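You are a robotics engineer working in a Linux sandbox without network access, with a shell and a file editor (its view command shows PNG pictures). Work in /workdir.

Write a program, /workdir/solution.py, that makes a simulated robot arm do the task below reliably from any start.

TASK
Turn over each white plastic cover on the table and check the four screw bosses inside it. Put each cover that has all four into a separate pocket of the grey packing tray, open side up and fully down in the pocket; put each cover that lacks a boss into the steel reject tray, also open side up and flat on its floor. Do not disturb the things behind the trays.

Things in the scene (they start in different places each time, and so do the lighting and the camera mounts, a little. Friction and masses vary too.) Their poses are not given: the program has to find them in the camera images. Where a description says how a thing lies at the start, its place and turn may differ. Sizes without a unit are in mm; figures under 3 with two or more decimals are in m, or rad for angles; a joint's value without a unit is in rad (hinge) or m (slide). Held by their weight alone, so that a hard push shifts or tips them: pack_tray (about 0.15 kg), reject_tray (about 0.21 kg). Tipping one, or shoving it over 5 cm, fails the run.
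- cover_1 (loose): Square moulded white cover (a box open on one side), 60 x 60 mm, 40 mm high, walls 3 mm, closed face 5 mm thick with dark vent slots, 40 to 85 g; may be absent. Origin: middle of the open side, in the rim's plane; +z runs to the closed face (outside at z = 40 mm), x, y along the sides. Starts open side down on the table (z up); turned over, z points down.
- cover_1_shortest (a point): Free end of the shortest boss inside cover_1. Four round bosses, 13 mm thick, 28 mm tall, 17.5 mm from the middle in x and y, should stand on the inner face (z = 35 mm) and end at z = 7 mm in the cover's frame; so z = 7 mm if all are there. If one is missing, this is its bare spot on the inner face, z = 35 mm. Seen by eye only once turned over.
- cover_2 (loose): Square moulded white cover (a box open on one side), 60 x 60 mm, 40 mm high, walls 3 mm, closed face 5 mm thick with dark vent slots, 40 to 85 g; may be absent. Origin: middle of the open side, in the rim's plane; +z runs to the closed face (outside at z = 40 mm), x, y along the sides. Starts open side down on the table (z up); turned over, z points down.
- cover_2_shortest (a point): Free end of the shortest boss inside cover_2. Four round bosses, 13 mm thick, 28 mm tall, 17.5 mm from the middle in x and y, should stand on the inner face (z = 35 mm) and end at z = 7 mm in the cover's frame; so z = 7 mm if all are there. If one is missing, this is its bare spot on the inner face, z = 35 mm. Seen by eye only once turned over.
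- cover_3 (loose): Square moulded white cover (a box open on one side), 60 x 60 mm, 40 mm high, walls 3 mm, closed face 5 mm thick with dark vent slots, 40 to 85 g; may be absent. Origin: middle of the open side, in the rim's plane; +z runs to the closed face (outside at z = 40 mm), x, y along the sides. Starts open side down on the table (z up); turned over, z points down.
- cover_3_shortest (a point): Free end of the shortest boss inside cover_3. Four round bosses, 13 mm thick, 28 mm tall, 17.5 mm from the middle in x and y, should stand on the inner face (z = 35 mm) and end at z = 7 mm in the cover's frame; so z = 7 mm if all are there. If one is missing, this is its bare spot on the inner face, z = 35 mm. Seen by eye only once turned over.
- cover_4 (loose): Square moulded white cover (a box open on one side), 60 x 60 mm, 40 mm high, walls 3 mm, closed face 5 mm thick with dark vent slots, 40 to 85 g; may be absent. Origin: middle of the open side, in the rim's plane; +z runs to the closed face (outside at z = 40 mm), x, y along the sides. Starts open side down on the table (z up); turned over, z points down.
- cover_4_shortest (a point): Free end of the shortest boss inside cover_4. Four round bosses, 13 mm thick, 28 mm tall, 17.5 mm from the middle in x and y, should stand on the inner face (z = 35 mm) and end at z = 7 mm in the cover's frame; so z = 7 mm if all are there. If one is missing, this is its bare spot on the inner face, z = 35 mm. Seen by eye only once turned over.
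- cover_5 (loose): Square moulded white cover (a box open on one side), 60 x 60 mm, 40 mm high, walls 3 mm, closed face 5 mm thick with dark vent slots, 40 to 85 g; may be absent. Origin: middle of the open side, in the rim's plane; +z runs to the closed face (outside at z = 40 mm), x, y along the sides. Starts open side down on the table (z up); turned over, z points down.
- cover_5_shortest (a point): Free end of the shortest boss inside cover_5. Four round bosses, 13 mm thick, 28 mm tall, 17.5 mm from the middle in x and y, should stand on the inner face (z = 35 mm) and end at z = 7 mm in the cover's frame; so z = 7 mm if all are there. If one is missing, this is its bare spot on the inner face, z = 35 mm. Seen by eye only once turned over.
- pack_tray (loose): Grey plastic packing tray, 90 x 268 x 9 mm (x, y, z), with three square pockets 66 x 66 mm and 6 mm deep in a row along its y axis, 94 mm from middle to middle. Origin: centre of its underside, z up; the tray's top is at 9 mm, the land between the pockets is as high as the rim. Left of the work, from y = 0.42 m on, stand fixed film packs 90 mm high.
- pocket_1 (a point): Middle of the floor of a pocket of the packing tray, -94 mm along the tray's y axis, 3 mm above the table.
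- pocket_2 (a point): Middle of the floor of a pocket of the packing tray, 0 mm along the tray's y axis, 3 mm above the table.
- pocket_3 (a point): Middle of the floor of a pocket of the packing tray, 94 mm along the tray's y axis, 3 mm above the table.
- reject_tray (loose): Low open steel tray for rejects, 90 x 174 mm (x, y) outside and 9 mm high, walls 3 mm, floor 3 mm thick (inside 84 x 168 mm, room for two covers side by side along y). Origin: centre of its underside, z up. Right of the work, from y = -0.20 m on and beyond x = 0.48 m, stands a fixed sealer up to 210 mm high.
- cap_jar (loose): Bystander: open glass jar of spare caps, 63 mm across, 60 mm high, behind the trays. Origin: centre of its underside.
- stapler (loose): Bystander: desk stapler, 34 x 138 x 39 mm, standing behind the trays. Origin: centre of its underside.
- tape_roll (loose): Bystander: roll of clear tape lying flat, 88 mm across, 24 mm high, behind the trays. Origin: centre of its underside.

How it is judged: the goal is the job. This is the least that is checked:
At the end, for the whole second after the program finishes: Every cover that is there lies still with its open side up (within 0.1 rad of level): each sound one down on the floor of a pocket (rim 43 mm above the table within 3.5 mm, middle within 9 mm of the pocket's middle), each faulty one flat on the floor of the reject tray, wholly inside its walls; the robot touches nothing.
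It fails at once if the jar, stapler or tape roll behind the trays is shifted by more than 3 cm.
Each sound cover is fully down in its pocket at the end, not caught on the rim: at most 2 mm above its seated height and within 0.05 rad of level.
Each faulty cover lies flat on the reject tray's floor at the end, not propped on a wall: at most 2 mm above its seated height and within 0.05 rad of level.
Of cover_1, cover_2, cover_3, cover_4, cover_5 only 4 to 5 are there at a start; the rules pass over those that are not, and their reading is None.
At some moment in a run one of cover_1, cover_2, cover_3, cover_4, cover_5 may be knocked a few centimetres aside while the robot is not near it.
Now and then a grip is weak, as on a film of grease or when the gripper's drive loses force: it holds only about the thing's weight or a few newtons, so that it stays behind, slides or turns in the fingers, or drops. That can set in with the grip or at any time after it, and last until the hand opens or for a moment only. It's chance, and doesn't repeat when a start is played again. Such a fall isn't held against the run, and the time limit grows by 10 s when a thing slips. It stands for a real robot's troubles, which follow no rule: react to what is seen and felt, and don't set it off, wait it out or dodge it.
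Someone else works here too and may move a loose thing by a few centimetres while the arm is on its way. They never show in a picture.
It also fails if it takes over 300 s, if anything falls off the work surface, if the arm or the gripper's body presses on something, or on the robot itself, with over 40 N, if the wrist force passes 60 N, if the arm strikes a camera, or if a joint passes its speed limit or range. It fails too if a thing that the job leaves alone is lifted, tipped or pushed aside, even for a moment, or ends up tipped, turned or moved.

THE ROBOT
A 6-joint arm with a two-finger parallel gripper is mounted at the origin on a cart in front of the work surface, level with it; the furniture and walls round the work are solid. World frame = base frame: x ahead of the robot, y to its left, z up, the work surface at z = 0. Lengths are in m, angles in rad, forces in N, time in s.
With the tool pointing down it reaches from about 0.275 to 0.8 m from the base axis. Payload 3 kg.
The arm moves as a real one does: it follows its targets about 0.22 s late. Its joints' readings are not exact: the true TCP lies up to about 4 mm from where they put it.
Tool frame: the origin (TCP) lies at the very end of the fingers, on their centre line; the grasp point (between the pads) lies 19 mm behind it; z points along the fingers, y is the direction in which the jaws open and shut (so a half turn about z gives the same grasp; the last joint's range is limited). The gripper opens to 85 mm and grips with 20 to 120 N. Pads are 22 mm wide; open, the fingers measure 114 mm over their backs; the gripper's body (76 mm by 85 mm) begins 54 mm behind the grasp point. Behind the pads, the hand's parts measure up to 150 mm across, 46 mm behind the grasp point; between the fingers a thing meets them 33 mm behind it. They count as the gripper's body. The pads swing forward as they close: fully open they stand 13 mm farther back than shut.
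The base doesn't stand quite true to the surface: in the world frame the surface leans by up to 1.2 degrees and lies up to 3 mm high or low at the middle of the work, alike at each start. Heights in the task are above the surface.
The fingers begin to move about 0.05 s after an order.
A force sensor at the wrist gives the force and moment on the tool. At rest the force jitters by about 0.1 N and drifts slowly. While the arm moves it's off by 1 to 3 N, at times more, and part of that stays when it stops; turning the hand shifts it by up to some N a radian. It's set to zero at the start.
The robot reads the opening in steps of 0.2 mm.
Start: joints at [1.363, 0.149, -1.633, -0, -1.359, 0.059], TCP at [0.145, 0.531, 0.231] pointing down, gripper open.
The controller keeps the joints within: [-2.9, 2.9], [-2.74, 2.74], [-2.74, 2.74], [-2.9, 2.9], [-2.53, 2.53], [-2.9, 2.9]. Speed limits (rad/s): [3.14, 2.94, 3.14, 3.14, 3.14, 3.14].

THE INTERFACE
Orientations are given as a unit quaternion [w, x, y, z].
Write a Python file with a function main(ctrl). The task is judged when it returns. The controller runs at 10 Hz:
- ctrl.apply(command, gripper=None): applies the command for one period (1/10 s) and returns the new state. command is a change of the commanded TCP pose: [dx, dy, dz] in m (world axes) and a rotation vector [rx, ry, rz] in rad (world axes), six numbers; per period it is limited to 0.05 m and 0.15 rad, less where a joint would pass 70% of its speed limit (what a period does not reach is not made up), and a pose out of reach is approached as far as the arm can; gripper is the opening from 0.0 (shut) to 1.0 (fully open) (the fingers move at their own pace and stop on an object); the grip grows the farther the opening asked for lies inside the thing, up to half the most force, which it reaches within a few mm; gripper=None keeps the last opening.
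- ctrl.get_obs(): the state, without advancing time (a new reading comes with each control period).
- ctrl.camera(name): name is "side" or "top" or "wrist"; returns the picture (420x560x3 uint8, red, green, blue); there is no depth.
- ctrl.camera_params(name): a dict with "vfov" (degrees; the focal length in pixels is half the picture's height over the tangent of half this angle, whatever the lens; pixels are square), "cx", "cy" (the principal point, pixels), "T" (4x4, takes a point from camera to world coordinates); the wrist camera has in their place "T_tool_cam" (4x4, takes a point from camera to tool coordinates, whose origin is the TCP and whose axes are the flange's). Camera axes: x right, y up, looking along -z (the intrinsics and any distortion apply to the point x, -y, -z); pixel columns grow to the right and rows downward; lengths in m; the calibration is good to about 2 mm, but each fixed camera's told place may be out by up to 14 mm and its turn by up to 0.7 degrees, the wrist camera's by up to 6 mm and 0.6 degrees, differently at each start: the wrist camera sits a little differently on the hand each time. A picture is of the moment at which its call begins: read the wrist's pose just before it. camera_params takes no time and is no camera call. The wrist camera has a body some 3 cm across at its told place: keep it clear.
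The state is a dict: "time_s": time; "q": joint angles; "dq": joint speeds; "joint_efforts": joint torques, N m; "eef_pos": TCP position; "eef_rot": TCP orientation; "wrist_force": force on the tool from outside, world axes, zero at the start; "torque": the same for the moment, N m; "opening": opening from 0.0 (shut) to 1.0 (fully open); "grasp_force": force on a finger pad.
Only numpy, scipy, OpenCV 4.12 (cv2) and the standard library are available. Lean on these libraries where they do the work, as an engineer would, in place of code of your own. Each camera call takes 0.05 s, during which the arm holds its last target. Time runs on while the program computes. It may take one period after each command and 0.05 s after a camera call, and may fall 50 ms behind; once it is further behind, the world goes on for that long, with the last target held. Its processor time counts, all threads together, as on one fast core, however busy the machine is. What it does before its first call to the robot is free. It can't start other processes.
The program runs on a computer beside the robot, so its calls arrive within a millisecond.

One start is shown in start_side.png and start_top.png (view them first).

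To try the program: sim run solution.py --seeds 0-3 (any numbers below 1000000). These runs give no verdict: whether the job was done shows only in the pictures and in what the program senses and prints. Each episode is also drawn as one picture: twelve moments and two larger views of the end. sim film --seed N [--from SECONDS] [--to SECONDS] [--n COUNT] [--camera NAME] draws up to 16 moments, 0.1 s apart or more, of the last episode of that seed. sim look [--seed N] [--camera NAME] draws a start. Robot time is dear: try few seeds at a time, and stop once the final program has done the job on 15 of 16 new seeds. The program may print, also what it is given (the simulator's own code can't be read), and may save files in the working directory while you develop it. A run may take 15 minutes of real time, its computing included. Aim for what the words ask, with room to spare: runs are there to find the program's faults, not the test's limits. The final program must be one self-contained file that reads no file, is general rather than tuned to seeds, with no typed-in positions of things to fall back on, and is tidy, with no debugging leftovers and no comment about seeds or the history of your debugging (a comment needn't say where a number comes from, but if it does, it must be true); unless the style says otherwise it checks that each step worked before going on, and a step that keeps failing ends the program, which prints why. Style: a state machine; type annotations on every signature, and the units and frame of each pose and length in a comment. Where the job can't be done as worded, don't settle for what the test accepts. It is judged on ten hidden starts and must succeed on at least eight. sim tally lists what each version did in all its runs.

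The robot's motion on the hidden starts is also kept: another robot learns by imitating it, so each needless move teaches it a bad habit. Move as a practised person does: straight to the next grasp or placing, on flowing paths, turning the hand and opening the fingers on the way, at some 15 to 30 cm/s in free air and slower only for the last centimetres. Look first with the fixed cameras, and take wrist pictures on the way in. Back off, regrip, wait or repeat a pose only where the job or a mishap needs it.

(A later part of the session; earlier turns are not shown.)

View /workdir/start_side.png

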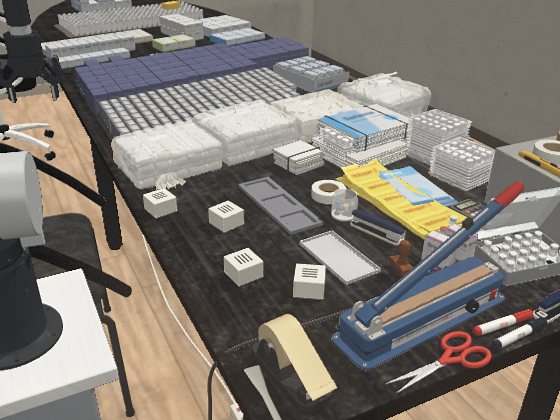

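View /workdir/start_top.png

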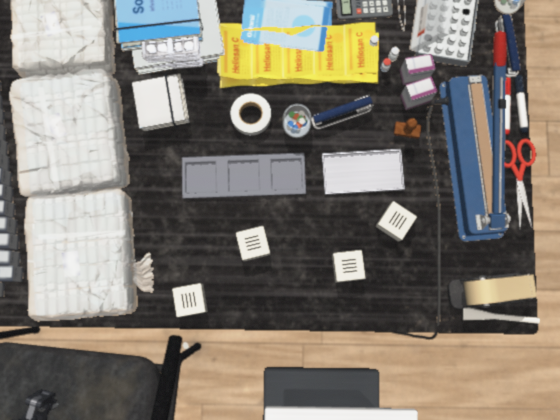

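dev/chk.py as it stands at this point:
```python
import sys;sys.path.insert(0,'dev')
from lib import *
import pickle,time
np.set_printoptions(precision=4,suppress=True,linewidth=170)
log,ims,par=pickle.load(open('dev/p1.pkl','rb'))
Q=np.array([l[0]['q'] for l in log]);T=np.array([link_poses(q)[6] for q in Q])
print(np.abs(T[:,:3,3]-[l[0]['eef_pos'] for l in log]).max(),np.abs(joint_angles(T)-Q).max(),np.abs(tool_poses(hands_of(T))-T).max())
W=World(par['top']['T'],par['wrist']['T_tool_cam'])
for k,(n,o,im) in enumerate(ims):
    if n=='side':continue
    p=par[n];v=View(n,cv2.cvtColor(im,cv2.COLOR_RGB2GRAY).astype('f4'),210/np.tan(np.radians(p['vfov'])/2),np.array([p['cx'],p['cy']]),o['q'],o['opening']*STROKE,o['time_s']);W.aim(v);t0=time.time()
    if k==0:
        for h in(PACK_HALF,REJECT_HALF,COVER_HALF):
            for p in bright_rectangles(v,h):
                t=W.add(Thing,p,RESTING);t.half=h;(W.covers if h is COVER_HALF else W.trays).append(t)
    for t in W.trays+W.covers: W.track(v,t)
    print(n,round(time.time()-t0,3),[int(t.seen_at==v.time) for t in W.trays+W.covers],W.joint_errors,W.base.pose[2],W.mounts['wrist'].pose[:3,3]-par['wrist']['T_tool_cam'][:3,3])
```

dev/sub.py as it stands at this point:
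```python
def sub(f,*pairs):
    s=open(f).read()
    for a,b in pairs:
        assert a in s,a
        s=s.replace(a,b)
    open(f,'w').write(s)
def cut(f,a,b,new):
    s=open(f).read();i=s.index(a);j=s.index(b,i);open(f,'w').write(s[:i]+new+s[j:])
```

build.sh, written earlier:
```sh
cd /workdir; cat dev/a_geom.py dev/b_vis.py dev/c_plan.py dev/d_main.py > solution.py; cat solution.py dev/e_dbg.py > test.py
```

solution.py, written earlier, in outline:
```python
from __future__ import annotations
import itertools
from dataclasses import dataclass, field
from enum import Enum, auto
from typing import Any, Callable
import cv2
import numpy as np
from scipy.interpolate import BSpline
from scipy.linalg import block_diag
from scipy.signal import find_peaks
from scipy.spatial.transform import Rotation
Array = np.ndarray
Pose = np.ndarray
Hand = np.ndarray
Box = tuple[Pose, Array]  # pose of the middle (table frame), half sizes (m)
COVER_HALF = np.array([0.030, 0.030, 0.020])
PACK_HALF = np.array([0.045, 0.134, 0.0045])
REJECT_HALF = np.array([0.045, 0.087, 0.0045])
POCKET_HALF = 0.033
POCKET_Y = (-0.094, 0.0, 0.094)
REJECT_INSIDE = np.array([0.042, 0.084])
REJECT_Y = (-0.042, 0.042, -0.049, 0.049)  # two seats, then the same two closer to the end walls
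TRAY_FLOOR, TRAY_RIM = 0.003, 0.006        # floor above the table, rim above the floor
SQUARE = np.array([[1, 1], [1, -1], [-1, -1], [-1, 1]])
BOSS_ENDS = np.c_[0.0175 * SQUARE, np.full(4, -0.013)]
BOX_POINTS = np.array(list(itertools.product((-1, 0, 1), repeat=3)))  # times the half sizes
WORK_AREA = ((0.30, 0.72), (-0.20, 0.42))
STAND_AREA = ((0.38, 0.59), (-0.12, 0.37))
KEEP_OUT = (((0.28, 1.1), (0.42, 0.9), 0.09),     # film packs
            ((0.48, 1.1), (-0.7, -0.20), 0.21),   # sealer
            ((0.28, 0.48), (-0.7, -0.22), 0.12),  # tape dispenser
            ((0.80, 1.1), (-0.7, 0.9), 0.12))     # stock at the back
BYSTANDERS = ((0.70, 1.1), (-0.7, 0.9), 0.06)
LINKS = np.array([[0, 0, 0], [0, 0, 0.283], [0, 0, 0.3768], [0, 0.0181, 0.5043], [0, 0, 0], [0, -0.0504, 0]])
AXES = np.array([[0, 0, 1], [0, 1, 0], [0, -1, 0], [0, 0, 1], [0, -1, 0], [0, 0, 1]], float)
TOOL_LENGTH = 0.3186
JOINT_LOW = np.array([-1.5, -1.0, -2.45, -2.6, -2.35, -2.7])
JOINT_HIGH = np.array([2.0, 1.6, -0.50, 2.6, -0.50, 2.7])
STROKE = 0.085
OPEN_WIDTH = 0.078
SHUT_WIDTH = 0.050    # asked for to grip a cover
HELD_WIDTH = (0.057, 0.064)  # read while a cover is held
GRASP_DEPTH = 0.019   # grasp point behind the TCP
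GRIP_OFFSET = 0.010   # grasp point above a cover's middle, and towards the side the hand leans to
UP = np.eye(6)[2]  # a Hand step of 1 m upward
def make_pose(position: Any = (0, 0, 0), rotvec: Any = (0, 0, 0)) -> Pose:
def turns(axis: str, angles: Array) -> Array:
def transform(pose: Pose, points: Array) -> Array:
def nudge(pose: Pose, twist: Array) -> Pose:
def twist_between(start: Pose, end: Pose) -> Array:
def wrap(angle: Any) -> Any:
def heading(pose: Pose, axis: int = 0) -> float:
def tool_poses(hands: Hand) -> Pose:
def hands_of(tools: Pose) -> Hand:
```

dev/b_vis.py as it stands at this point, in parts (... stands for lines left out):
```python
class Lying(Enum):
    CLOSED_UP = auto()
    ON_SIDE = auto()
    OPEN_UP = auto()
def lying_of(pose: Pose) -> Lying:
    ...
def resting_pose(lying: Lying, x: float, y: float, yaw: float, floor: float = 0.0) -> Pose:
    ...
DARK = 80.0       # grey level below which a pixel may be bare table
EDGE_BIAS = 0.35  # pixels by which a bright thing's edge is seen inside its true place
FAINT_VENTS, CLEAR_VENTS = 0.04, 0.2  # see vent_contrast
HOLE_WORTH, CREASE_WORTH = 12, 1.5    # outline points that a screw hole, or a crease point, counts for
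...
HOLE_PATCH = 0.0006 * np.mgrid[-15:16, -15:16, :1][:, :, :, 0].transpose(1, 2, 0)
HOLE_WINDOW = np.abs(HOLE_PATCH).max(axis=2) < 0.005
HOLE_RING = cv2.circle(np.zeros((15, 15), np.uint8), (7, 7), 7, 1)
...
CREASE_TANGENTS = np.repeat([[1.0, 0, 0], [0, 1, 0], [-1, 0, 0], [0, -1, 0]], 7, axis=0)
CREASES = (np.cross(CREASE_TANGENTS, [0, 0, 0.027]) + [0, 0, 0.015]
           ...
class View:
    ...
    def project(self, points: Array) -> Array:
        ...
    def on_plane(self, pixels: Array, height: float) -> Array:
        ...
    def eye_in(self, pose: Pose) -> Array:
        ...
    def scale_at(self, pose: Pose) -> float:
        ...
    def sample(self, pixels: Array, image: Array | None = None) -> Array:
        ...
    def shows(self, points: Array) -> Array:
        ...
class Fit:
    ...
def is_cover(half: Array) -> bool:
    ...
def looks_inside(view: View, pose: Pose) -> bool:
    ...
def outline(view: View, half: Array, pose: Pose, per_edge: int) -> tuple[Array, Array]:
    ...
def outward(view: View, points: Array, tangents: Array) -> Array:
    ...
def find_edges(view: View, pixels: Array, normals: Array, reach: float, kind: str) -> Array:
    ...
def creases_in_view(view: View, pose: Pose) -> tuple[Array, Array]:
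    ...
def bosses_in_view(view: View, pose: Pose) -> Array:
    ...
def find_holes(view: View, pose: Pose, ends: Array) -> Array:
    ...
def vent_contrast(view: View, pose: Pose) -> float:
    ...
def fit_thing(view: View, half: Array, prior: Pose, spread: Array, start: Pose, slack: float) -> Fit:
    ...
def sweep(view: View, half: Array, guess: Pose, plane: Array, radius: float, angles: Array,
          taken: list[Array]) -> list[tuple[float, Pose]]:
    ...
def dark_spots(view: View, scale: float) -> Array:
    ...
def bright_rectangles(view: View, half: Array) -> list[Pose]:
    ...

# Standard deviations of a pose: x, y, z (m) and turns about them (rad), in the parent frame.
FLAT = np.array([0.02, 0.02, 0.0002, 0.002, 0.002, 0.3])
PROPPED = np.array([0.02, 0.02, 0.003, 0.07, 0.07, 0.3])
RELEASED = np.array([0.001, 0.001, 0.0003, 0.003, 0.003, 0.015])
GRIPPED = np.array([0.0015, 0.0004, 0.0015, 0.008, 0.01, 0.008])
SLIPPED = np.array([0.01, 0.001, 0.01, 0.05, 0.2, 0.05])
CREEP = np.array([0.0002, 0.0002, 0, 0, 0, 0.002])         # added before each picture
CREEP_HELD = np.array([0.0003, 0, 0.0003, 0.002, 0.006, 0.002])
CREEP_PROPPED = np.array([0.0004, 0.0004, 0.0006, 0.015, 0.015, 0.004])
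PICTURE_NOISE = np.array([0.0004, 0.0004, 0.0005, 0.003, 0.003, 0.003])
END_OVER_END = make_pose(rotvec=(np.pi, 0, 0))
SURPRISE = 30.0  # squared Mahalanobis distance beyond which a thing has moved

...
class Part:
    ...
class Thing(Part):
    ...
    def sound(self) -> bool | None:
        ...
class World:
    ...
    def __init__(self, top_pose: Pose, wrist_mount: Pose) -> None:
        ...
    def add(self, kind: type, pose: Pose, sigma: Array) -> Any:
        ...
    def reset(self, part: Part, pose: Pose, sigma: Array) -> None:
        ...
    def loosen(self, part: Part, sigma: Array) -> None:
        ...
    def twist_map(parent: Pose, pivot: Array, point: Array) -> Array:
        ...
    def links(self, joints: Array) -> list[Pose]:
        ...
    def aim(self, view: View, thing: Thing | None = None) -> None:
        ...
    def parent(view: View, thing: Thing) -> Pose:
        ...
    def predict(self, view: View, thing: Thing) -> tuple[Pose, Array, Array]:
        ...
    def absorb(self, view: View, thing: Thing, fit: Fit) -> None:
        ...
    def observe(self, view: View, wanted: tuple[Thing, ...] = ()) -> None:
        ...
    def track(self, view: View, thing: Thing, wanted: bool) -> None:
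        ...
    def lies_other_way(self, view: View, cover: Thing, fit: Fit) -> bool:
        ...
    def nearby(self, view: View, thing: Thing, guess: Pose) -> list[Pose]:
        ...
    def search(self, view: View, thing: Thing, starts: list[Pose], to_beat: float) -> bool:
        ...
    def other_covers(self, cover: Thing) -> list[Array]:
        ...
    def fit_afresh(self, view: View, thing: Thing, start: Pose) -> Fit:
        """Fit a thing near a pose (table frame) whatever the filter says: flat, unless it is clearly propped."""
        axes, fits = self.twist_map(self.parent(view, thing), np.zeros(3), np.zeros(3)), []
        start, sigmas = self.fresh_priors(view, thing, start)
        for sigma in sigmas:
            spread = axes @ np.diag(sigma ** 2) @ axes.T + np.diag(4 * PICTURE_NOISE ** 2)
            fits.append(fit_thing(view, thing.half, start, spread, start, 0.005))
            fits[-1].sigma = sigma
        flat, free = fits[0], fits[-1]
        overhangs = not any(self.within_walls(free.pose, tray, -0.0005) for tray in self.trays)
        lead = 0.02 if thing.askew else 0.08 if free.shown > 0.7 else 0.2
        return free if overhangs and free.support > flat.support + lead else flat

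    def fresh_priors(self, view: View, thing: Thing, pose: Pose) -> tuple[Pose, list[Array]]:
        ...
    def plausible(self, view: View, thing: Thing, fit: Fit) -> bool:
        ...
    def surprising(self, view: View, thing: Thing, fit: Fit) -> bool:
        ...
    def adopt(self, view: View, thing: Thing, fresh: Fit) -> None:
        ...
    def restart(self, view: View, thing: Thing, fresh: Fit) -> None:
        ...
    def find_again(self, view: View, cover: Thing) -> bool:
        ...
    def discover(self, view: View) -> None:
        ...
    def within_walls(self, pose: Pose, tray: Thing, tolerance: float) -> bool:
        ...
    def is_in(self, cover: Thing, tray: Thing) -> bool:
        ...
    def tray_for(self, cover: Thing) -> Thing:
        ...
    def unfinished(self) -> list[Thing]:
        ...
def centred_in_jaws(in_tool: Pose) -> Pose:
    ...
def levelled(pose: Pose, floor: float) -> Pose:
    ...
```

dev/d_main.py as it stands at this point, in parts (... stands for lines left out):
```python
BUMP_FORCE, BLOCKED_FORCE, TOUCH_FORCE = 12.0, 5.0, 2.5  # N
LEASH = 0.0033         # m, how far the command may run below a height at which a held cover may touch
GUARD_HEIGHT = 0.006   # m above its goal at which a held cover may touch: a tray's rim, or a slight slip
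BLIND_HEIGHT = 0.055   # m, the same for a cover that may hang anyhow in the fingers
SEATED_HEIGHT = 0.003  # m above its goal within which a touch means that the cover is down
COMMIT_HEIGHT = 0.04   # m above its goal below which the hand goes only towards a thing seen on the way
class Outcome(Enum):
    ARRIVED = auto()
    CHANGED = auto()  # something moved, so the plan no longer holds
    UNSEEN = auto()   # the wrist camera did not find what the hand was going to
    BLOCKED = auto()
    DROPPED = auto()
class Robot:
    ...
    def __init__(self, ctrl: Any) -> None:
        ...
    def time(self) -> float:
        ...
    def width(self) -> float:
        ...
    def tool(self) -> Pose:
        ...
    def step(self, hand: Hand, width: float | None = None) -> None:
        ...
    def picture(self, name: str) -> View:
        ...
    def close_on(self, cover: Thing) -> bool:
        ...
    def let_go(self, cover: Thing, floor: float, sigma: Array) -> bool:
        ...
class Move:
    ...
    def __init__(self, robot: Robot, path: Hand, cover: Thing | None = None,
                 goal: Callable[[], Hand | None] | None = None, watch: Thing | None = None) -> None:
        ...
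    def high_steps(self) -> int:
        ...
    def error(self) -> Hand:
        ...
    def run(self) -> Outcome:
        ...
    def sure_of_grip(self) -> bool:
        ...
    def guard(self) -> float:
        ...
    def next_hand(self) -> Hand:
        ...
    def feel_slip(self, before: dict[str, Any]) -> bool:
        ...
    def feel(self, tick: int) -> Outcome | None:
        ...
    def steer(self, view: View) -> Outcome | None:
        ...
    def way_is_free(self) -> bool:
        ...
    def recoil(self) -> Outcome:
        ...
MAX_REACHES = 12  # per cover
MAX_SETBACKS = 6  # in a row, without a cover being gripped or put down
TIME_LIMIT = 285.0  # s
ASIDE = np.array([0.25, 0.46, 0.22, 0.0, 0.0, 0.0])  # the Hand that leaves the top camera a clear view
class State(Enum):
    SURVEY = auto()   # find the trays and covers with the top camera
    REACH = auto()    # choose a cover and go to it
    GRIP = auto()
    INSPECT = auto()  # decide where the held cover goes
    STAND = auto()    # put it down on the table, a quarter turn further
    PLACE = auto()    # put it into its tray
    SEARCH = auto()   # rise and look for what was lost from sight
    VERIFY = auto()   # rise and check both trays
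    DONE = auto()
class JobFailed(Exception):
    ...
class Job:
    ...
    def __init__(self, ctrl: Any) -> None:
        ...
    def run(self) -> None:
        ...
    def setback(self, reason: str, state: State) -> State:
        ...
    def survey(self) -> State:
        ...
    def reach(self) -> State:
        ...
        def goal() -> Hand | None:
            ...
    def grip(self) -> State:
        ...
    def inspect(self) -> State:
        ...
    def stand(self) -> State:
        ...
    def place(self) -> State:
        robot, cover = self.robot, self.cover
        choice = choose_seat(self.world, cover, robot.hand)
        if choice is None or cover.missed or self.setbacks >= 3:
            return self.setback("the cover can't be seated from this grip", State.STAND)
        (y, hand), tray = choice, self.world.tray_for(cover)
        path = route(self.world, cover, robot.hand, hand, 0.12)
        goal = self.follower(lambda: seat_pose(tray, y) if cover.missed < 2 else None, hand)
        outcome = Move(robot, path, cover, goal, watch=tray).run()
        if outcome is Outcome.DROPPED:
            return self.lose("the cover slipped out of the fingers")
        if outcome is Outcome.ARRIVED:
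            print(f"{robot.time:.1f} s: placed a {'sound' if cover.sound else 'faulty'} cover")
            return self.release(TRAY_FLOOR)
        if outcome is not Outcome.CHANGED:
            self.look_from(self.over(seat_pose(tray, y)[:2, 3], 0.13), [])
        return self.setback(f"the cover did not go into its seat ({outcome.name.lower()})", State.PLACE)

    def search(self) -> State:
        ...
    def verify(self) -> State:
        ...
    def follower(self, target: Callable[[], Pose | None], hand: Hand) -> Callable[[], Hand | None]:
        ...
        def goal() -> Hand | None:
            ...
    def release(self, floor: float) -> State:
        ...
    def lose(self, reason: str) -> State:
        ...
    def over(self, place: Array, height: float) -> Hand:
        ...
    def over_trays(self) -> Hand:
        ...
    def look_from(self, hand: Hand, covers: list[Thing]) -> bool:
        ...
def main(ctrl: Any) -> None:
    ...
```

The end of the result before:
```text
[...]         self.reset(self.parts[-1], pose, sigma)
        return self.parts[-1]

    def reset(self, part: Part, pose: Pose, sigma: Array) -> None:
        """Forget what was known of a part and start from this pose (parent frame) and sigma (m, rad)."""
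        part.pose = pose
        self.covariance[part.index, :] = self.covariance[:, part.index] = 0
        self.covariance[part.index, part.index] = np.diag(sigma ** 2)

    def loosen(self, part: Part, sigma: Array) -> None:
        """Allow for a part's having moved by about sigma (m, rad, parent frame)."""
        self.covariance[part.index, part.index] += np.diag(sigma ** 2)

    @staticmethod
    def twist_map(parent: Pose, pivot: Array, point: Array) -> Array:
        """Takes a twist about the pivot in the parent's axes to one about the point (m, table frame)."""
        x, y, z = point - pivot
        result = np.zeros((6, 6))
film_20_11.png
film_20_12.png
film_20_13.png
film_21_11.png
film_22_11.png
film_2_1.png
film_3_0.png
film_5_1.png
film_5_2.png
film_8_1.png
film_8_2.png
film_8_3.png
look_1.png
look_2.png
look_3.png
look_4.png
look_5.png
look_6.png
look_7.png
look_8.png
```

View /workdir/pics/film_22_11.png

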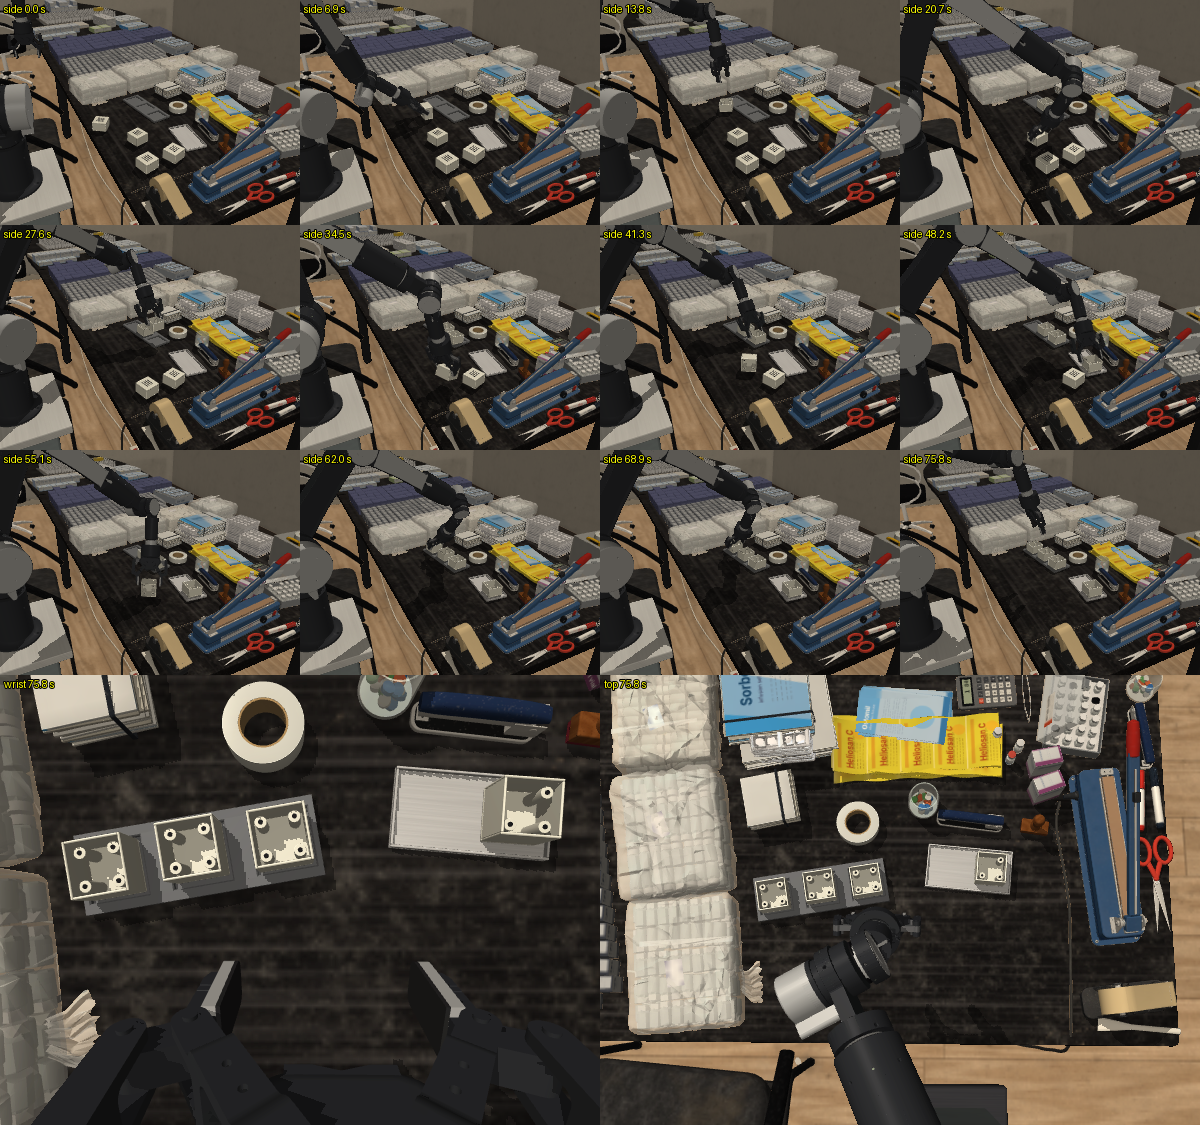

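```bash
cd /workdir/dev && export OPENBLAS_NUM_THREADS=1 && cat show.py; cat > chk.py <<'E'
import sys,pickle;sys.path.insert(0,'..')
from solution import *
np.set_printoptions(precision=3,suppress=True,linewidth=170)
REC,LOG=pickle.load(open(f'r/{sys.argv[1]}.pkl','rb'))
for r in REC:
    if r['time']<float(sys.argv[2]):continue
    T=r['things'];inv=np.linalg.inv(T[0][0])
    print(round(r['time'],1),r['name'][0],r['state'],'tray',(T[0][0][:3,3]*1000).round(1),int(T[0][2]),*[f"{((inv@t[0])[:3,3]*1000).round(1)} {np.arccos(min(1,abs(t[0][2,2]))):.3f} {int(t[2])}{'H' if t[4] else ''}|" for t in T[2:] if abs((inv@t[0])[0,3])<.03 and abs((inv@t[0])[1,3])<.12])
E
python3 chk.py 3528_1443 55
```

```text
import sys,pickle;sys.path.insert(0,'/workdir')
from solution import *
np.set_printoptions(precision=3,suppress=True,linewidth=170)
def load(tag): return pickle.load(open(f'/workdir/dev/r/{tag}.pkl','rb'))
def view(r):
    v=View(r['name'],cv2.imdecode(r['grey'],0).astype('f4'),r['focal'],r['centre'],r['joints'],r['width'],r['time']);v.pose=r['cam'];return v
def world(r,boss=None):
    je,cov,parts,wanted=pickle.loads(r['pre']);W=World(np.eye(4),np.eye(4))
    for i,(p,h,m) in enumerate(parts):
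        if i>=3:
            t=W.add(Thing,p,FLAT);t.held=h;t.missed=m;t.half=[PACK_HALF,REJECT_HALF,COVER_HALF][min(i-3,2)];(W.trays if i<5 else W.covers).append(t)
        W.parts[i].pose=p
    W.joint_errors=je;W.covariance=cov;return W,tuple(W.parts[i] for i in wanted)
def draw(r,things=None):
    v=view(r);im=cv2.cvtColor(v.grey.astype('u1'),cv2.COLOR_GRAY2BGR)
    for k,(p,h,seen,miss,held) in enumerate(things or r['things']):
        if ((p[:3,3]-v.pose[:3,3])@v.pose[:3,2])>-.05: continue
        col=(0,255,0) if seen else (0,0,255) if miss else (0,200,255)
        pts=outline(v,h,p,12)[0]
        if is_cover(h) and v.eye_in(p)[2]<0: pts=np.r_[pts,transform(p,BOSS_ENDS)]
        for u in v.project(pts):
            if abs(u).max()<1e3: cv2.circle(im,tuple(np.rint(u).astype(int)),1,col,-1)
        u=v.project(p[:3,3])
        if abs(u).max()<1e3: cv2.putText(im,str(k),tuple(u.astype(int)),0,.5,col,1)
    cv2.putText(im,f"{r['time']:.1f} {r['state']}",(5,20),0,.6,(0,255,255),2);return im
if __name__=='__main__':
    REC,LOG=load(sys.argv[1]);T=np.array([r['time'] for r in REC])
    ims=[draw(REC[np.abs(T-float(t)).argmin()]) for t in sys.argv[2:]]
    while len(ims)%3: ims.append(ims[0]*0)
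    cv2.imwrite('/workdir/dev/m.png',np.vstack([np.hstack(ims[i:i+3]) for i in range(0,len(ims),3)]))
55.2 w reach tray [613.6 296.1   4.3] 0 [ 0.5 -1.3 18.7] 0.002 0| [  0.7 -92.6  19.4] 0.003 0|
55.4 w reach tray [613.6 296.1   4.3] 0 [ 0.5 -1.3 18.7] 0.002 0| [  0.7 -92.6  19.4] 0.003 0|
55.7 w reach tray [613.6 296.1   4.3] 0 [ 0.5 -1.3 18.8] 0.002 0| [  0.7 -92.6  19.4] 0.003 0|
55.9 w reach tray [613.6 296.1   4.3] 0 [ 0.5 -1.3 18.8] 0.002 0| [  0.7 -92.6  19.4] 0.003 0|
56.2 w reach tray [613.6 296.1   4.3] 0 [ 0.5 -1.3 18.8] 0.002 0| [  0.7 -92.6  19.4] 0.003 0|
56.4 w reach tray [613.6 296.1   4.3] 0 [ 0.5 -1.3 18.7] 0.002 0| [  0.6 -92.6  19.5] 0.003 1|
57.1 w place tray [613.6 296.1   4.3] 0 [ 0.5 -1.3 18.7] 0.002 0| [  0.6 -92.6  19.5] 0.003 0|
57.4 w place tray [613.6 296.1   4.3] 0 [ 0.5 -1.3 18.7] 0.002 0| [  0.6 -92.6  19.5] 0.003 0|
57.8 w place tray [613.3 296.3   4.3] 1 [ 0.8 -1.5 18.7] 0.002 0| [  0.3 -92.9  19.5] 0.003 1|
58.1 w place tray [613.2 296.6   4.3] 1 [ 0.9 -1.8 18.7] 0.002 0| [ -0.1 -92.9  19.4] 0.003 1|
58.5 w place tray [613.  296.7   4.3] 1 [ 1.5 -1.7 18.8] 0.002 1| [ -0.1 -92.6  19.4] 0.004 1|
58.8 w place tray [613.1 296.8   4.3] 1 [ 3.2  1.9 18. ] 0.025 1| [ -0.1 -92.3  19.4] 0.004 1|
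59.2 w place tray [613.2 297.    4.3] 1 [ 3.3  1.8 17.9] 0.027 1| [ -0.1 -92.3  19.4] 0.004 1|
59.5 w place tray [613.4 297.4   4.3] 1 [ 3.4  1.  18.4] 0.031 1| [ -0.3 -92.6  19.4] 0.004 1|
59.9 w place tray [613.5 298.2   4.3] 1 [ 3.2  0.2 18.6] 0.030 1| [ -0.4 -93.5  19.5] 0.004 1|
60.2 w place tray [613.8 298.3   4.3] 1 [ 2.9  0.1 18.6] 0.030 0| [ -0.8 -93.5  19.5] 0.004 0|
60.5 w place tray [614.  298.3   4.3] 1 [ 2.7  0.2 18.6] 0.030 0| [ -0.8 -93.5  19.5] 0.004 0| [-23.2  42.3 101.3] 0.224 1H|
60.7 w place tray [614.  298.5   4.3] 1 [ 2.6  0.  18.6] 0.030 0| [ -0.9 -93.7  19.5] 0.004 0| [-15.   63.4  99.7] 0.139 1H|
61.0 w place tray [614.  298.5   4.3] 0 [ 2.6  0.  18.6] 0.030 0| [ -0.9 -93.7  19.5] 0.004 0| [-6.3 83.7 84.7] 0.054 1H|
61.2 w place tray [614.  298.5   4.3] 0 [ 2.6  0.  18.6] 0.030 0| [ -0.9 -93.7  19.5] 0.004 0| [-3.3 92.5 48.9] 0.014 1H|
63.6 w verify tray [614.  298.5   4.3] 0 [ 2.6  0.  18.6] 0.030 0| [ -0.9 -93.7  19.5] 0.004 0| [ 3.3 97.3 23.7] 0.139 1|
63.8 w verify tray [614.  298.5   4.3] 0 [ 2.6  0.  18.6] 0.030 0| [ -0.9 -93.6  19.5] 0.004 0| [ 3.4 97.2 24.8] 0.139 1|
64.1 w verify tray [614.  298.5   4.3] 1 [ 2.6  0.  18.6] 0.030 0| [ -0.8 -93.7  19.5] 0.004 0| [ 3.  96.8 24.9] 0.142 1|
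64.3 w verify tray [613.9 298.5   4.3] 1 [ 2.4 -0.7 18.9] 0.044 1| [ -0.5 -93.7  19.5] 0.004 0| [ 2.8 96.2 24.9] 0.146 1|
64.6 w verify tray [613.7 298.5   4.3] 1 [ 2.  -2.1 20.3] 0.015 1| [ -0.2 -93.7  19.5] 0.004 0| [ 2.8 95.8 24.8] 0.149 1|
64.8 w verify tray [613.4 298.4   4.3] 1 [ 2.1 -2.7 20.5] 0.019 1| [  0.4 -93.7  19.5] 0.004 0| [ 2.8 95.6 24.9] 0.149 1|
65.1 w verify tray [613.2 298.4   4.3] 1 [ 2.5 -3.1 20.4] 0.018 1| [  0.5 -94.4  19.5] 0.004 1| [ 2.7 95.4 25. ] 0.147 1|
65.3 w verify tray [613.1 298.5   4.3] 1 [ 2.6 -3.6 20.4] 0.016 1| [  0.2 -95.1  19.5] 0.004 1| [ 2.6 95.1 25. ] 0.149 1|
65.6 w verify tray [613.  298.5   4.3] 1 [ 2.7 -4.  20.4] 0.021 1| [ -0.7 -97.1  19.5] 0.004 1| [ 2.5 94.7 25.2] 0.150 1|
66.0 w verify tray [613.5 296.2   4.3] 1 [ 2.6 -1.5 20.5] 0.012 1| [ -0.6 -94.3  19.5] 0.004 1| [ 2.3 97.2 25.3] 0.145 1|
66.3 w reach tray [613.4 296.1   4.3] 1 [ 2.5 -1.  20.6] 0.008 1| [ -0.6 -93.6  19.5] 0.004 1| [ 2.  97.7 25.4] 0.143 1|
66.6 w reach tray [613.5 296.5   4.3] 1 [ 2.4 -0.1 21.5] 0.017 1| [ -1.1 -94.   19.5] 0.004 0| [ 1.7 98.1 26.5] 0.142 1|
67.0 w reach tray [613.6 296.6   4.3] 1 [ 2.7  0.5 21.4] 0.018 1| [ -1.6 -94.1  19.5] 0.004 0| [ 1.8 98.7 27. ] 0.148 1|
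67.3 w reach tray [613.7 296.9   4.3] 1 [ 3.1  1.1 20.7] 0.019 1| [ -1.2 -94.2  19.5] 0.004 1| [ 2.  99.1 26.8] 0.147 1|
67.6 w reach tray [613.8 297.1   4.3] 1 [ 3.2  1.3 20.5] 0.015 1| [ -1.4 -94.4  19.5] 0.004 0| [ 2.1 99.3 26.5] 0.144 1|
67.8 w reach tray [613.9 297.3   4.3] 1 [ 3.4  1.4 20.3] 0.011 1| [ -1.5 -94.6  19.5] 0.004 0| [ 2.3 99.3 26.1] 0.143 1|
68.1 w reach tray [614.1 297.4   4.3] 1 [ 3.2  1.4 20.3] 0.011 0| [ -1.7 -94.6  19.5] 0.004 0| [ 2.6 99.4 24.6] 0.145 1|
68.3 w reach tray [614.1 297.4   4.3] 0 [ 3.2  1.4 20.3] 0.011 0| [ -1.7 -94.6  19.5] 0.004 0| [ 2.6 99.  23.7] 0.140 1|
68.6 w reach tray [614.1 297.4   4.3] 0 [ 3.2  1.4 20.3] 0.011 0| [ -1.7 -94.6  19.5] 0.004 0| [ 2.8 98.7 23.5] 0.138 1|
69.1 w place tray [614.1 297.4   4.3] 0 [ 3.2  1.4 20.3] 0.011 0| [ -1.7 -94.6  19.5] 0.004 0| [ 4.9 99.5 23.7] 0.126 1H|
69.4 w place tray [614.1 297.4   4.3] 0 [ 3.2  1.4 20.3] 0.011 0| [ -1.7 -94.6  19.5] 0.004 0| [ 4.3 99.4 31.9] 0.123 1H|
69.6 w place tray [614.1 297.4   4.3] 0 [ 3.2  1.4 20.3] 0.011 0| [ -1.7 -94.6  19.5] 0.004 0| [ 5.1 93.9 73.9] 0.098 1H|
69.9 w place tray [614.1 297.4   4.3] 0 [ 3.2  1.4 20.3] 0.011 0| [ -1.7 -94.6  19.5] 0.004 0| [ 5.5 91.7 82.5] 0.042 1H|
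70.1 w place tray [614.1 297.4   4.3] 0 [ 3.2  1.4 20.3] 0.011 0| [ -1.7 -94.6  19.5] 0.004 0| [-0.5 93.2 43.6] 0.005 1H|
71.4 w verify tray [614.1 297.4   4.3] 0 [ 3.2  1.4 20.3] 0.011 0| [ -1.7 -94.6  19.5] 0.004 0| [ 0.5 94.  18.5] 0.001 1|
71.6 w verify tray [614.1 297.4   4.3] 0 [ 3.2  1.4 20.3] 0.011 0| [ -1.7 -94.6  19.5] 0.004 0| [ 0.5 94.  18.6] 0.002 1|
71.9 w verify tray [613.9 296.9   4.3] 1 [ 3.5  1.9 20.3] 0.011 0| [ -1.3 -94.1  19.5] 0.004 0| [ 0.4 94.2 18.7] 0.002 1|
72.1 w verify tray [613.8 296.8   4.3] 1 [ 2.6  1.1 20.8] 0.025 1| [ -1.1 -94.   19.5] 0.004 0| [ 0.4 93.9 18.7] 0.002 1|
72.4 w verify tray [613.7 296.6   4.3] 1 [ 2.2  0.2 21.3] 0.015 1| [ -0.7 -93.8  19.5] 0.004 0| [ 0.4 93.7 18.7] 0.002 1|
72.6 w verify tray [613.4 296.3   4.3] 1 [ 2.3 -0.4 21.1] 0.012 1| [ -0.6 -93.3  19.5] 0.003 1| [ 0.3 93.7 18.7] 0.003 1|
72.9 w verify tray [613.4 296.1   4.3] 1 [ 2.6 -0.9 20.6] 0.011 1| [ -0.5 -93.6  19.5] 0.003 1| [ 0.3 93.7 18.7] 0.003 1|
73.1 w verify tray [613.3 295.5   4.3] 1 [ 2.7 -0.8 20.6] 0.013 1| [ -0.4 -93.4  19.5] 0.003 1| [ 0.3 93.9 18.7] 0.004 1|
73.4 w verify tray [613.4 294.8   4.3] 1 [ 2.7 -0.5 20.6] 0.018 1| [ -0.4 -92.9  19.5] 0.003 1| [ 0.3 94.4 18.7] 0.004 1|
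73.6 w verify tray [613.5 295.    4.3] 1 [ 2.7 -0.3 20.8] 0.012 1| [ -0.5 -92.9  19.5] 0.003 1| [ 0.3 94.4 18.7] 0.005 1|
```

```bash
cd /workdir/dev && export OPENBLAS_NUM_THREADS=1 && python3 show.py 3528_1443 58.8 59.5 59.9 60.5 65.3 65.6; cat replay.py zoom.py
```

View /workdir/dev/m.png

```text
from show import *
import time,solution
def replay(tag,verbose=True,shots=()):
    REC,LOG=load(tag);W,_=world(REC[0]);st=[];now=[0];ims=[]
    def restart(view,t,fit):
        d=twist_between(W.parent(view,t)@t.pose,fit.pose)*1000
        if verbose:print(f"  {view.time:.1f} {now[0]} restart {W.parts.index(t)-3} held={t.held} d={d.round()} sup={fit.support:.2f} sh={fit.shown:.2f} holes={fit.holes} {'PROPPED' if fit.sigma is PROPPED else ''}")
        World.restart(W,view,t,fit)
    def absorb(view,t,fit):
        p,s,_=W.predict(view,t);c=twist_between(p,fit.pose);st.append((c@np.linalg.solve(s,c),fit.support,t.held,is_cover(t.half)));World.absorb(W,view,t,fit)
    W.restart=restart;W.absorb=absorb;cpu=[];H={}
    for r in REC:
        W0,wanted=world(r);now[0]=r['state']
        for a,b in zip(W.covers,W0.covers):
            if a.held!=b.held:
                a.held=b.held;a.missed=b.missed;a.askew&=a.held;W.reset(a,b.pose,GRIPPED if b.held else RELEASED)
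        v=view(r);t0=time.process_time();m=[t.missed for t in W.trays+W.covers]
        W.observe(v,tuple(W.parts[W0.parts.index(w)] for w in wanted));cpu.append(time.process_time()-t0)
        if verbose:
            ms=[k for k,t in enumerate(W.trays+W.covers) if t.missed>m[k]]
            if ms: print(f"  {v.time:.1f} {r['state']} missed {ms}")
        for c in W.covers:
            if c.held and r['state']=='place': H.setdefault(W.covers.index(c),[]).append(round(np.degrees(np.arctan2(c.pose[0,2],c.pose[2,2])),1).item())
        if any(abs(v.time-s)<.06 for s in shots): ims.append(draw(r,[(W.parent(v,x)@x.pose,x.half,x.seen_at==v.time,x.missed,x.held) for x in W.trays+W.covers]))
    st=np.array(st);print(tag,'maha',np.percentile(st[:,0],[50,90,99]),'support',np.percentile(st[:,1],[5,25,50]),'cpu',np.mean(cpu).round(3),np.max(cpu).round(3))
    print('  ',[np.bincount(c.boss_counts,minlength=5)[2:] for c in W.covers],W.joint_errors,W.base.pose[2])
    for k,h in H.items(): print('   pitch',k,h)
    for c in W.covers:
        t=W.tray_for(c);print('   ',W.is_in(c,t),((np.linalg.inv(t.pose)@c.pose)[:3,3]*1000).round(1),end='')
    print()
    if ims:
        while len(ims)%3: ims.append(ims[0]*0)
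        cv2.imwrite('/workdir/dev/m.png',np.vstack([np.hstack(ims[i:i+3]) for i in range(0,len(ims),3)]))
if __name__=='__main__': replay(sys.argv[1],shots=[float(x) for x in sys.argv[2:]])
from show import *
def zoom(tag,t,k,S=560):
    REC,LOG=load(tag);r=min(REC,key=lambda r:abs(r['time']-t));W,w=world(r);v=view(r);th=(W.trays+W.covers)[k];W.aim(v,th)
    p,s,_=W.predict(v,th);f=fit_thing(v,th.half,p,s,p,.002);p=f.pose;fr=W.fit_afresh(v,th,p)
    c=v.project(p[:3,3]);h=.05*v.scale_at(p);z=S/2/h;M=np.array([[z,0,S/2-z*c[0]],[0,z,S/2-z*c[1]]])
    im=cv2.cvtColor(cv2.warpAffine(v.grey,M,(S,S),flags=cv2.INTER_CUBIC).clip(0,255).astype('u1'),cv2.COLOR_GRAY2BGR)
    for q,col in((fr.pose,(0,0,255)),(p,(0,255,0))):
        o=outline(v,th.half,q,10)[0];o=o[v.shows(o)]
        for u in v.project(np.r_[o,creases_in_view(v,q)[0],transform(q,bosses_in_view(v,q))]): cv2.circle(im,tuple(np.rint(M@[*u,1]).astype(int)),2,col,-1)
    cv2.putText(im,f"{t} {f.support:.2f} {fr.support:.2f} {(twist_between(p,fr.pose)[3:]*1e3).round()}",(5,20),0,.6,(0,255,255),2);return im
if __name__=='__main__':
    ims=[zoom(*a) for a in eval(sys.argv[1])]
    cv2.imwrite('m.png',np.vstack([np.hstack(ims[i:i+3]) for i in range(0,len(ims),3)]))
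```

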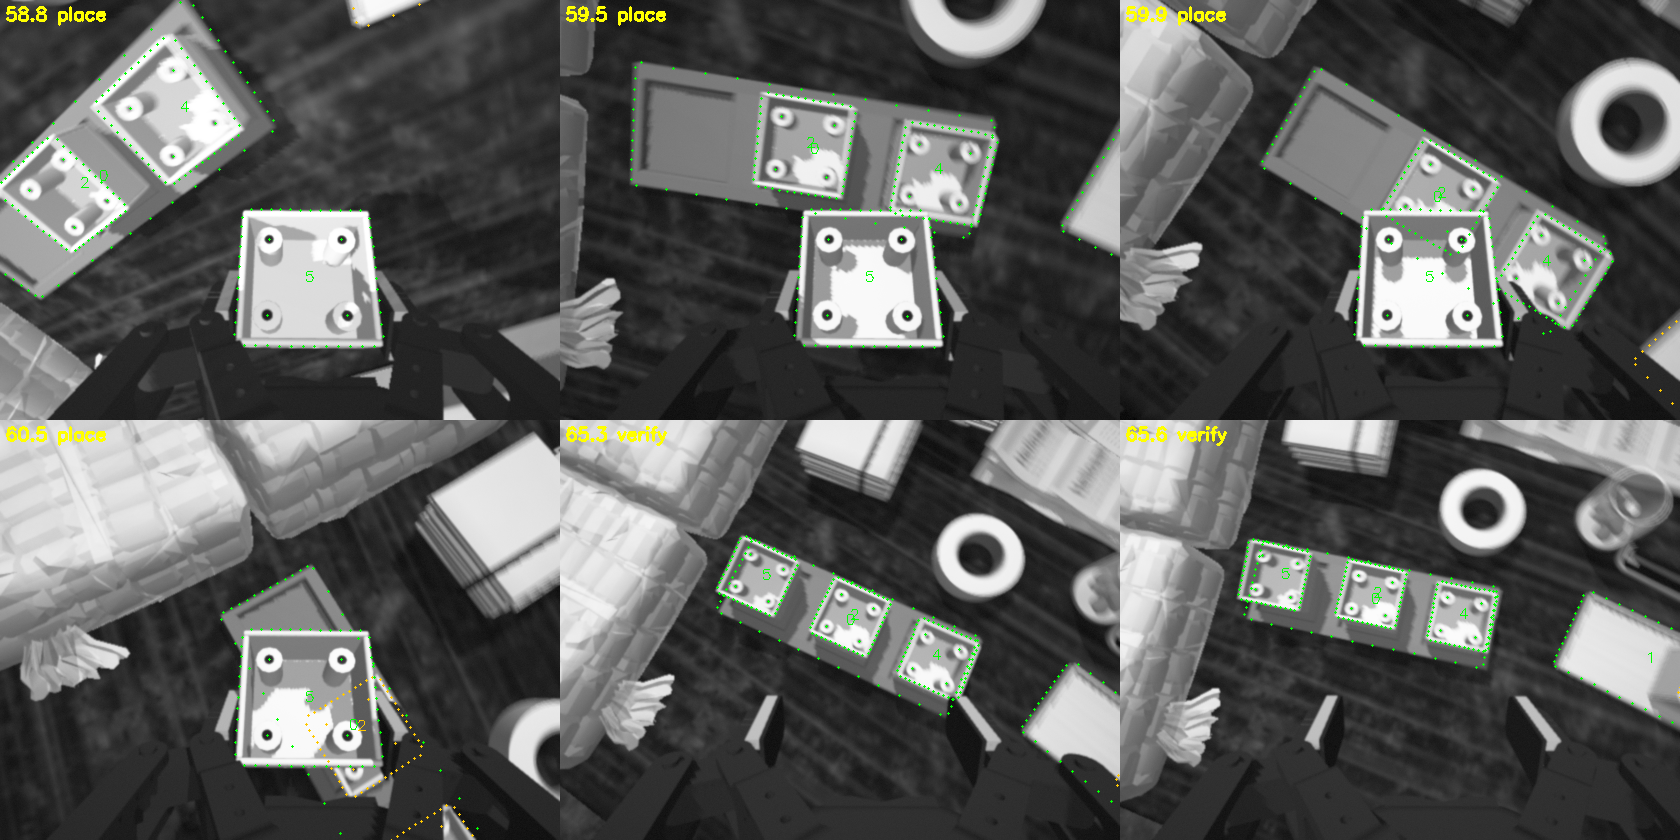

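```bash
cd /workdir/dev && export OPENBLAS_NUM_THREADS=1 && cat > e1.py <<'E'
from sub import *
sub('b_vis.py',("""        lead = 0.02 if thing.askew else 0.08 if free.shown > 0.7 else 0.2
        return free if overhangs and free.support > flat.support + lead else flat
""","""        lift = twist_between(flat.pose, free.pose)
        raised = lift[2] > 0.004 or np.linalg.norm(lift[3:5]) > 0.06
        lead = 0.02 if thing.askew else 0.08 if free.shown > 0.7 else 0.2
        return free if overhangs and raised and free.support > flat.support + lead else flat
"""),
("""CREEP = np""","""JOSTLED = np.array([0.005, 0.005, 0, 0, 0, 0.03])
CREEP = np"""))
sub('d_main.py',("""            self.look_from(self.over(seat_pose(tray, y)[:2, 3], 0.13), [])
""","""            self.world.loosen(tray, JOSTLED)
            self.look_from(self.over_trays() if self.setbacks else self.over(seat_pose(tray, y)[:2, 3], 0.13), [])
"""))
E
python3 e1.py && sh build.sh && for t in 3528_1443 3549_1488 3589_1459 3694_1377 3566_1395 3798_1348; do python3 replay.py $t | grep -v pitch | grep -v 'held=True' ; done
```

```text
  1.1 reach missed [2]
  1.4 reach missed [2]
  12.4 search missed [2]
  12.6 search missed [2]
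  12.9 search missed [2]
  13.1 search missed [2]
  13.6 reach missed [2]
  13.8 reach missed [2]
  14.1 reach missed [2]
  14.3 reach missed [2]
  14.6 reach missed [2]
  23.4 search missed [4]
  23.7 search missed [4]
  23.9 search missed [4]
  24.2 search missed [4]
  24.4 search missed [4]
  24.9 reach missed [4]
  25.2 reach missed [4]
  25.4 reach missed [4]
  25.7 reach missed [4]
  25.9 reach missed [4]
  30.3 reach restart 4 held=False d=[-14.  -2.   4. -21. 125.  17.] sup=0.97 sh=1.00 holes=4 PROPPED
  43.4 reach missed [2]
  63.6 verify restart 5 held=False d=[  3.   4.   5. 123. -72.  -6.] sup=0.98 sh=1.00 holes=4 PROPPED
3528_1443 maha [ 1.389  5.983 16.092] support [0.703 0.892 0.983] cpu 0.03 0.186
   [array([ 0,  0, 17]), array([ 0, 14,  0]), array([ 0,  3, 18]), array([ 0,  0, 33])] [-0.001 -0.     0.001  0.002 -0.001 -0.   ] [-0.003  0.008  1.    -0.   ]
    True [ 3.  -0.1 19.1]    True [  0.4 -43.   18.6]    True [ -0.4 -92.7  19.5]    True [ 0.3 94.4 18.7]
  3.4 stand restart 2 held=False d=[ 9. 12.  1. -1. -4.  2.] sup=1.00 sh=0.63 holes=0 
  4.8 search missed [3]
  5.0 search missed [3]
  5.3 search missed [3]
  5.7 search missed [3]
  6.2 search missed [3]
  7.5 search missed [3]
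  7.7 search missed [3]
  8.0 search missed [3]
  8.2 search missed [3]
  8.5 search missed [3]
  10.2 search missed [3]
  10.5 search missed [3]
  10.8 search missed [3]
  11.0 search missed [3]
  11.2 search missed [3]
  11.5 search missed [3]
  13.1 reach missed [3]
  13.3 reach missed [3]
  13.6 reach missed [3]
  13.8 reach missed [3]
  14.1 reach missed [3]
  23.3 stand missed [3]
  24.5 reach restart 3 held=False d=[ 1. 15.  0. -3.  6. -9.] sup=0.92 sh=1.00 holes=0 
  28.8 search missed [5]
  29.1 search missed [5]
  29.3 search missed [5]
  29.6 search missed [5]
  30.1 reach missed [5]
  30.3 reach missed [5]
  30.6 reach missed [5]
  31.6 reach missed [5]
  31.9 reach missed [5]
  32.1 reach missed [5]
  32.4 reach missed [5]
  32.6 reach missed [5]
  32.9 reach missed [5]
  56.0 reach restart 4 held=False d=[  3.   3.   2.   2. -85.   6.] sup=0.95 sh=1.00 holes=4 PROPPED
  59.5 search restart 2 held=False d=[-12.   9.   0.  -3.   0.  29.] sup=1.00 sh=1.00 holes=0 
3549_1488 maha [0.646 2.53  6.196] support [0.875 0.966 1.   ] cpu 0.029 0.222
   [array([ 0,  0, 18]), array([ 0, 25,  0]), array([ 0,  0, 29]), array([ 0,  2, 58])] [-0.002 -0.     0.002  0.002 -0.001  0.   ] [-0.004  0.008  1.    -0.   ]
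    True [ 0.2 94.5 17.9]    True [ 0.3 53.4 18.5]    True [ 2.   1.  17.9]    True [ -0.1 -93.9  17.7]
  5.6 search missed [5]
  5.9 search missed [5]
  6.1 search missed [5]
  6.5 search missed [5]
  6.9 search missed [5]
  7.5 reach missed [5]
  7.7 reach missed [5]
  8.0 reach missed [5]
  8.2 reach missed [5]
  8.5 reach missed [5]
  8.7 reach missed [5]
  10.3 stand missed [2]
  10.6 stand missed [2]
  10.8 stand missed [2]
  11.1 stand missed [2]
  19.1 reach missed [5]
  19.4 reach missed [5]
  19.6 reach missed [5]
  19.9 reach missed [5]
  20.1 reach missed [5]
  22.1 stand missed [2]
  22.4 stand missed [2]
  23.7 reach missed [2]
  24.0 reach missed [2]
  27.8 search missed [5]
  28.1 search missed [5]
  28.3 search missed [5]
  28.6 search missed [5]
  29.0 reach missed [5]
  29.3 reach missed [5]
  29.5 reach missed [2, 5]
  29.8 reach missed [2, 5]
  30.0 reach missed [2, 5]
  30.3 reach missed [5]
  31.2 place missed [2]
  31.4 place restart 2 held=False d=[-18. -12.   0.   3.  -0. -14.] sup=0.96 sh=0.87 holes=0 
  47.7 reach restart 2 held=False d=[   5.   -1.    3.   10. -103.   -2.] sup=0.98 sh=1.00 holes=4 PROPPED
  52.5 stand restart 4 held=False d=[ -7.   5.  -0.  -0.  -4. -51.] sup=1.00 sh=0.55 holes=3 
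3589_1459 maha [0.733 2.382 7.181] support [0.843 0.981 1.   ] cpu 0.026 0.132
   [array([ 0,  0, 30]), array([ 0, 15,  0]), array([ 0,  1, 51]), array([ 0,  0, 34])] [-0.002 -0.001  0.001  0.002  0.001 -0.   ] [-0.004  0.009  1.     0.   ]
    True [ 0.3 94.6 18.1]    True [ 0.9 42.9 18.8]    True [ -3.  -90.5  17.8]    True [ 0.7  0.9 17.9]
  11.9 search restart 2 held=False d=[ -15.    2.   12.   81. -332.   16.] sup=0.75 sh=0.78 holes=4 PROPPED
  12.2 search restart 2 held=False d=[  3.   1.  -3. -41. 132.  -1.] sup=0.98 sh=0.82 holes=4 PROPPED
  12.4 search restart 2 held=False d=[  5.   2.  -4. -42. 197.  -3.] sup=0.98 sh=1.00 holes=4 
  16.6 search restart 5 held=False d=[ -3. -15.  -0.   0.   1.  84.] sup=1.00 sh=0.98 holes=0 
  26.6 place restart 3 held=False d=[46. -8. -0. -0. -0.  2.] sup=1.00 sh=1.00 holes=0 
  41.4 reach restart 4 held=False d=[-15.  -2.   4. -41. 120.  22.] sup=1.00 sh=1.00 holes=4 PROPPED
  76.0 verify restart 3 held=False d=[ -1.   4.   3. 113.  28. -15.] sup=1.00 sh=1.00 holes=4 PROPPED
3694_1377 maha [0.246 0.984 3.209] support [0.849 0.987 1.   ] cpu 0.02 0.237
   [array([ 0,  0, 39]), array([ 0,  0, 26]), array([ 0,  0, 37]), array([ 0, 31,  0]), array([ 1, 18,  0])] [-0.001 -0.001  0.002  0.002 -0.     0.002] [-0.004  0.009  1.     0.   ]
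    True [-1.5  1.7 18. ]    True [-0.3 94.8 18. ]    True [ -2.5 -92.9  18. ]    True [ 0.6 42.2 18.5]    True [  0.4 -41.1  18.4]
  12.8 search restart 2 held=False d=[ -25.  -40.    6.   10. -171. -317.] sup=0.99 sh=0.80 holes=4 PROPPED
  17.8 place restart 5 held=False d=[ 58.   7.  -0.  -1.   0. -51.] sup=0.97 sh=1.00 holes=0 
  24.8 search missed [4]
  25.0 search missed [4]
  25.3 search restart 4 held=False d=[ -4.   4.   0.   2.   1. 231.] sup=0.98 sh=1.00 holes=0 
  35.5 reach restart 4 held=False d=[-13.   1.   2.  -5.  -1.  18.] sup=0.78 sh=1.00 holes=3 
  35.9 reach restart 4 held=False d=[ -2.   0.   4.  -1. 129.  -3.] sup=0.99 sh=1.00 holes=4 PROPPED
  69.4 reach restart 5 held=False d=[  7.   8.   0.  -1.   1. -29.] sup=0.83 sh=1.00 holes=3 
3566_1395 maha [0.241 0.933 2.724] support [0.849 0.979 1.   ] cpu 0.021 0.246
   [array([ 0,  0, 36]), array([ 0,  0, 14]), array([ 0,  0, 43]), array([ 0, 22,  0]), array([ 1, 22,  0])] [-0.001  0.001  0.003  0.002 -0.     0.   ] [-0.003  0.009  1.    -0.   ]
    True [ 0.5  1.  17.8]    True [ 0.1 94.1 18. ]    True [  0.1 -93.1  17.9]    True [  7.2 -32.9  18.5]    True [ 0.4 42.8 18.4]
  1.1 reach missed [2]
  10.8 search missed [2]
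  11.1 search missed [2]
  11.3 search missed [2]
  11.7 search missed [2]
  12.1 search missed [2]
  13.0 reach missed [2]
  13.3 reach missed [2]
  13.7 reach missed [2]
  14.0 reach missed [2]
  14.4 reach missed [2]
  14.7 reach missed [2]
  15.1 reach missed [2]
  15.3 reach missed [2]
  15.6 reach missed [2]
  15.8 reach missed [2]
  16.1 reach missed [2]
  16.3 reach missed [2]
  23.2 reach restart 4 held=False d=[-17. -27.  -0.   0.   0.   3.] sup=0.97 sh=0.62 holes=0 
  28.0 search missed [5]
  28.3 search restart 5 held=False d=[ 5. -7. -1.  3. -1. 87.] sup=0.98 sh=1.00 holes=0 
  29.7 reach missed [6]
  38.8 reach restart 5 held=False d=[-12.   8.   4.  54. 116.  19.] sup=1.00 sh=1.00 holes=4 PROPPED
  54.5 place missed [4]
  56.9 reach restart 4 held=False d=[11. 65.  0. -1. -1.  2.] sup=0.97 sh=0.62 holes=0 
  75.1 reach restart 3 held=False d=[ 2.  8. -1. -4.  1. 86.] sup=0.97 sh=1.00 holes=3 
3798_1348 maha [0.187 0.735 3.229] support [0.793 0.968 1.   ] cpu 0.021 0.187
   [array([ 0, 34,  0]), array([ 0, 17,  0]), array([ 0,  0, 17]), array([ 0,  0, 42]), array([ 0,  0, 37])] [-0.001 -0.     0.002  0.002 -0.    -0.   ] [-0.003  0.01   1.    -0.001]
    True [  0.7 -40.5  18.1]    True [ 1.6 50.3 18.4]    True [ 0.2 94.  18. ]    True [-0.5  0.3 17.9]    True [ -0.7 -93.4  17.8]
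```

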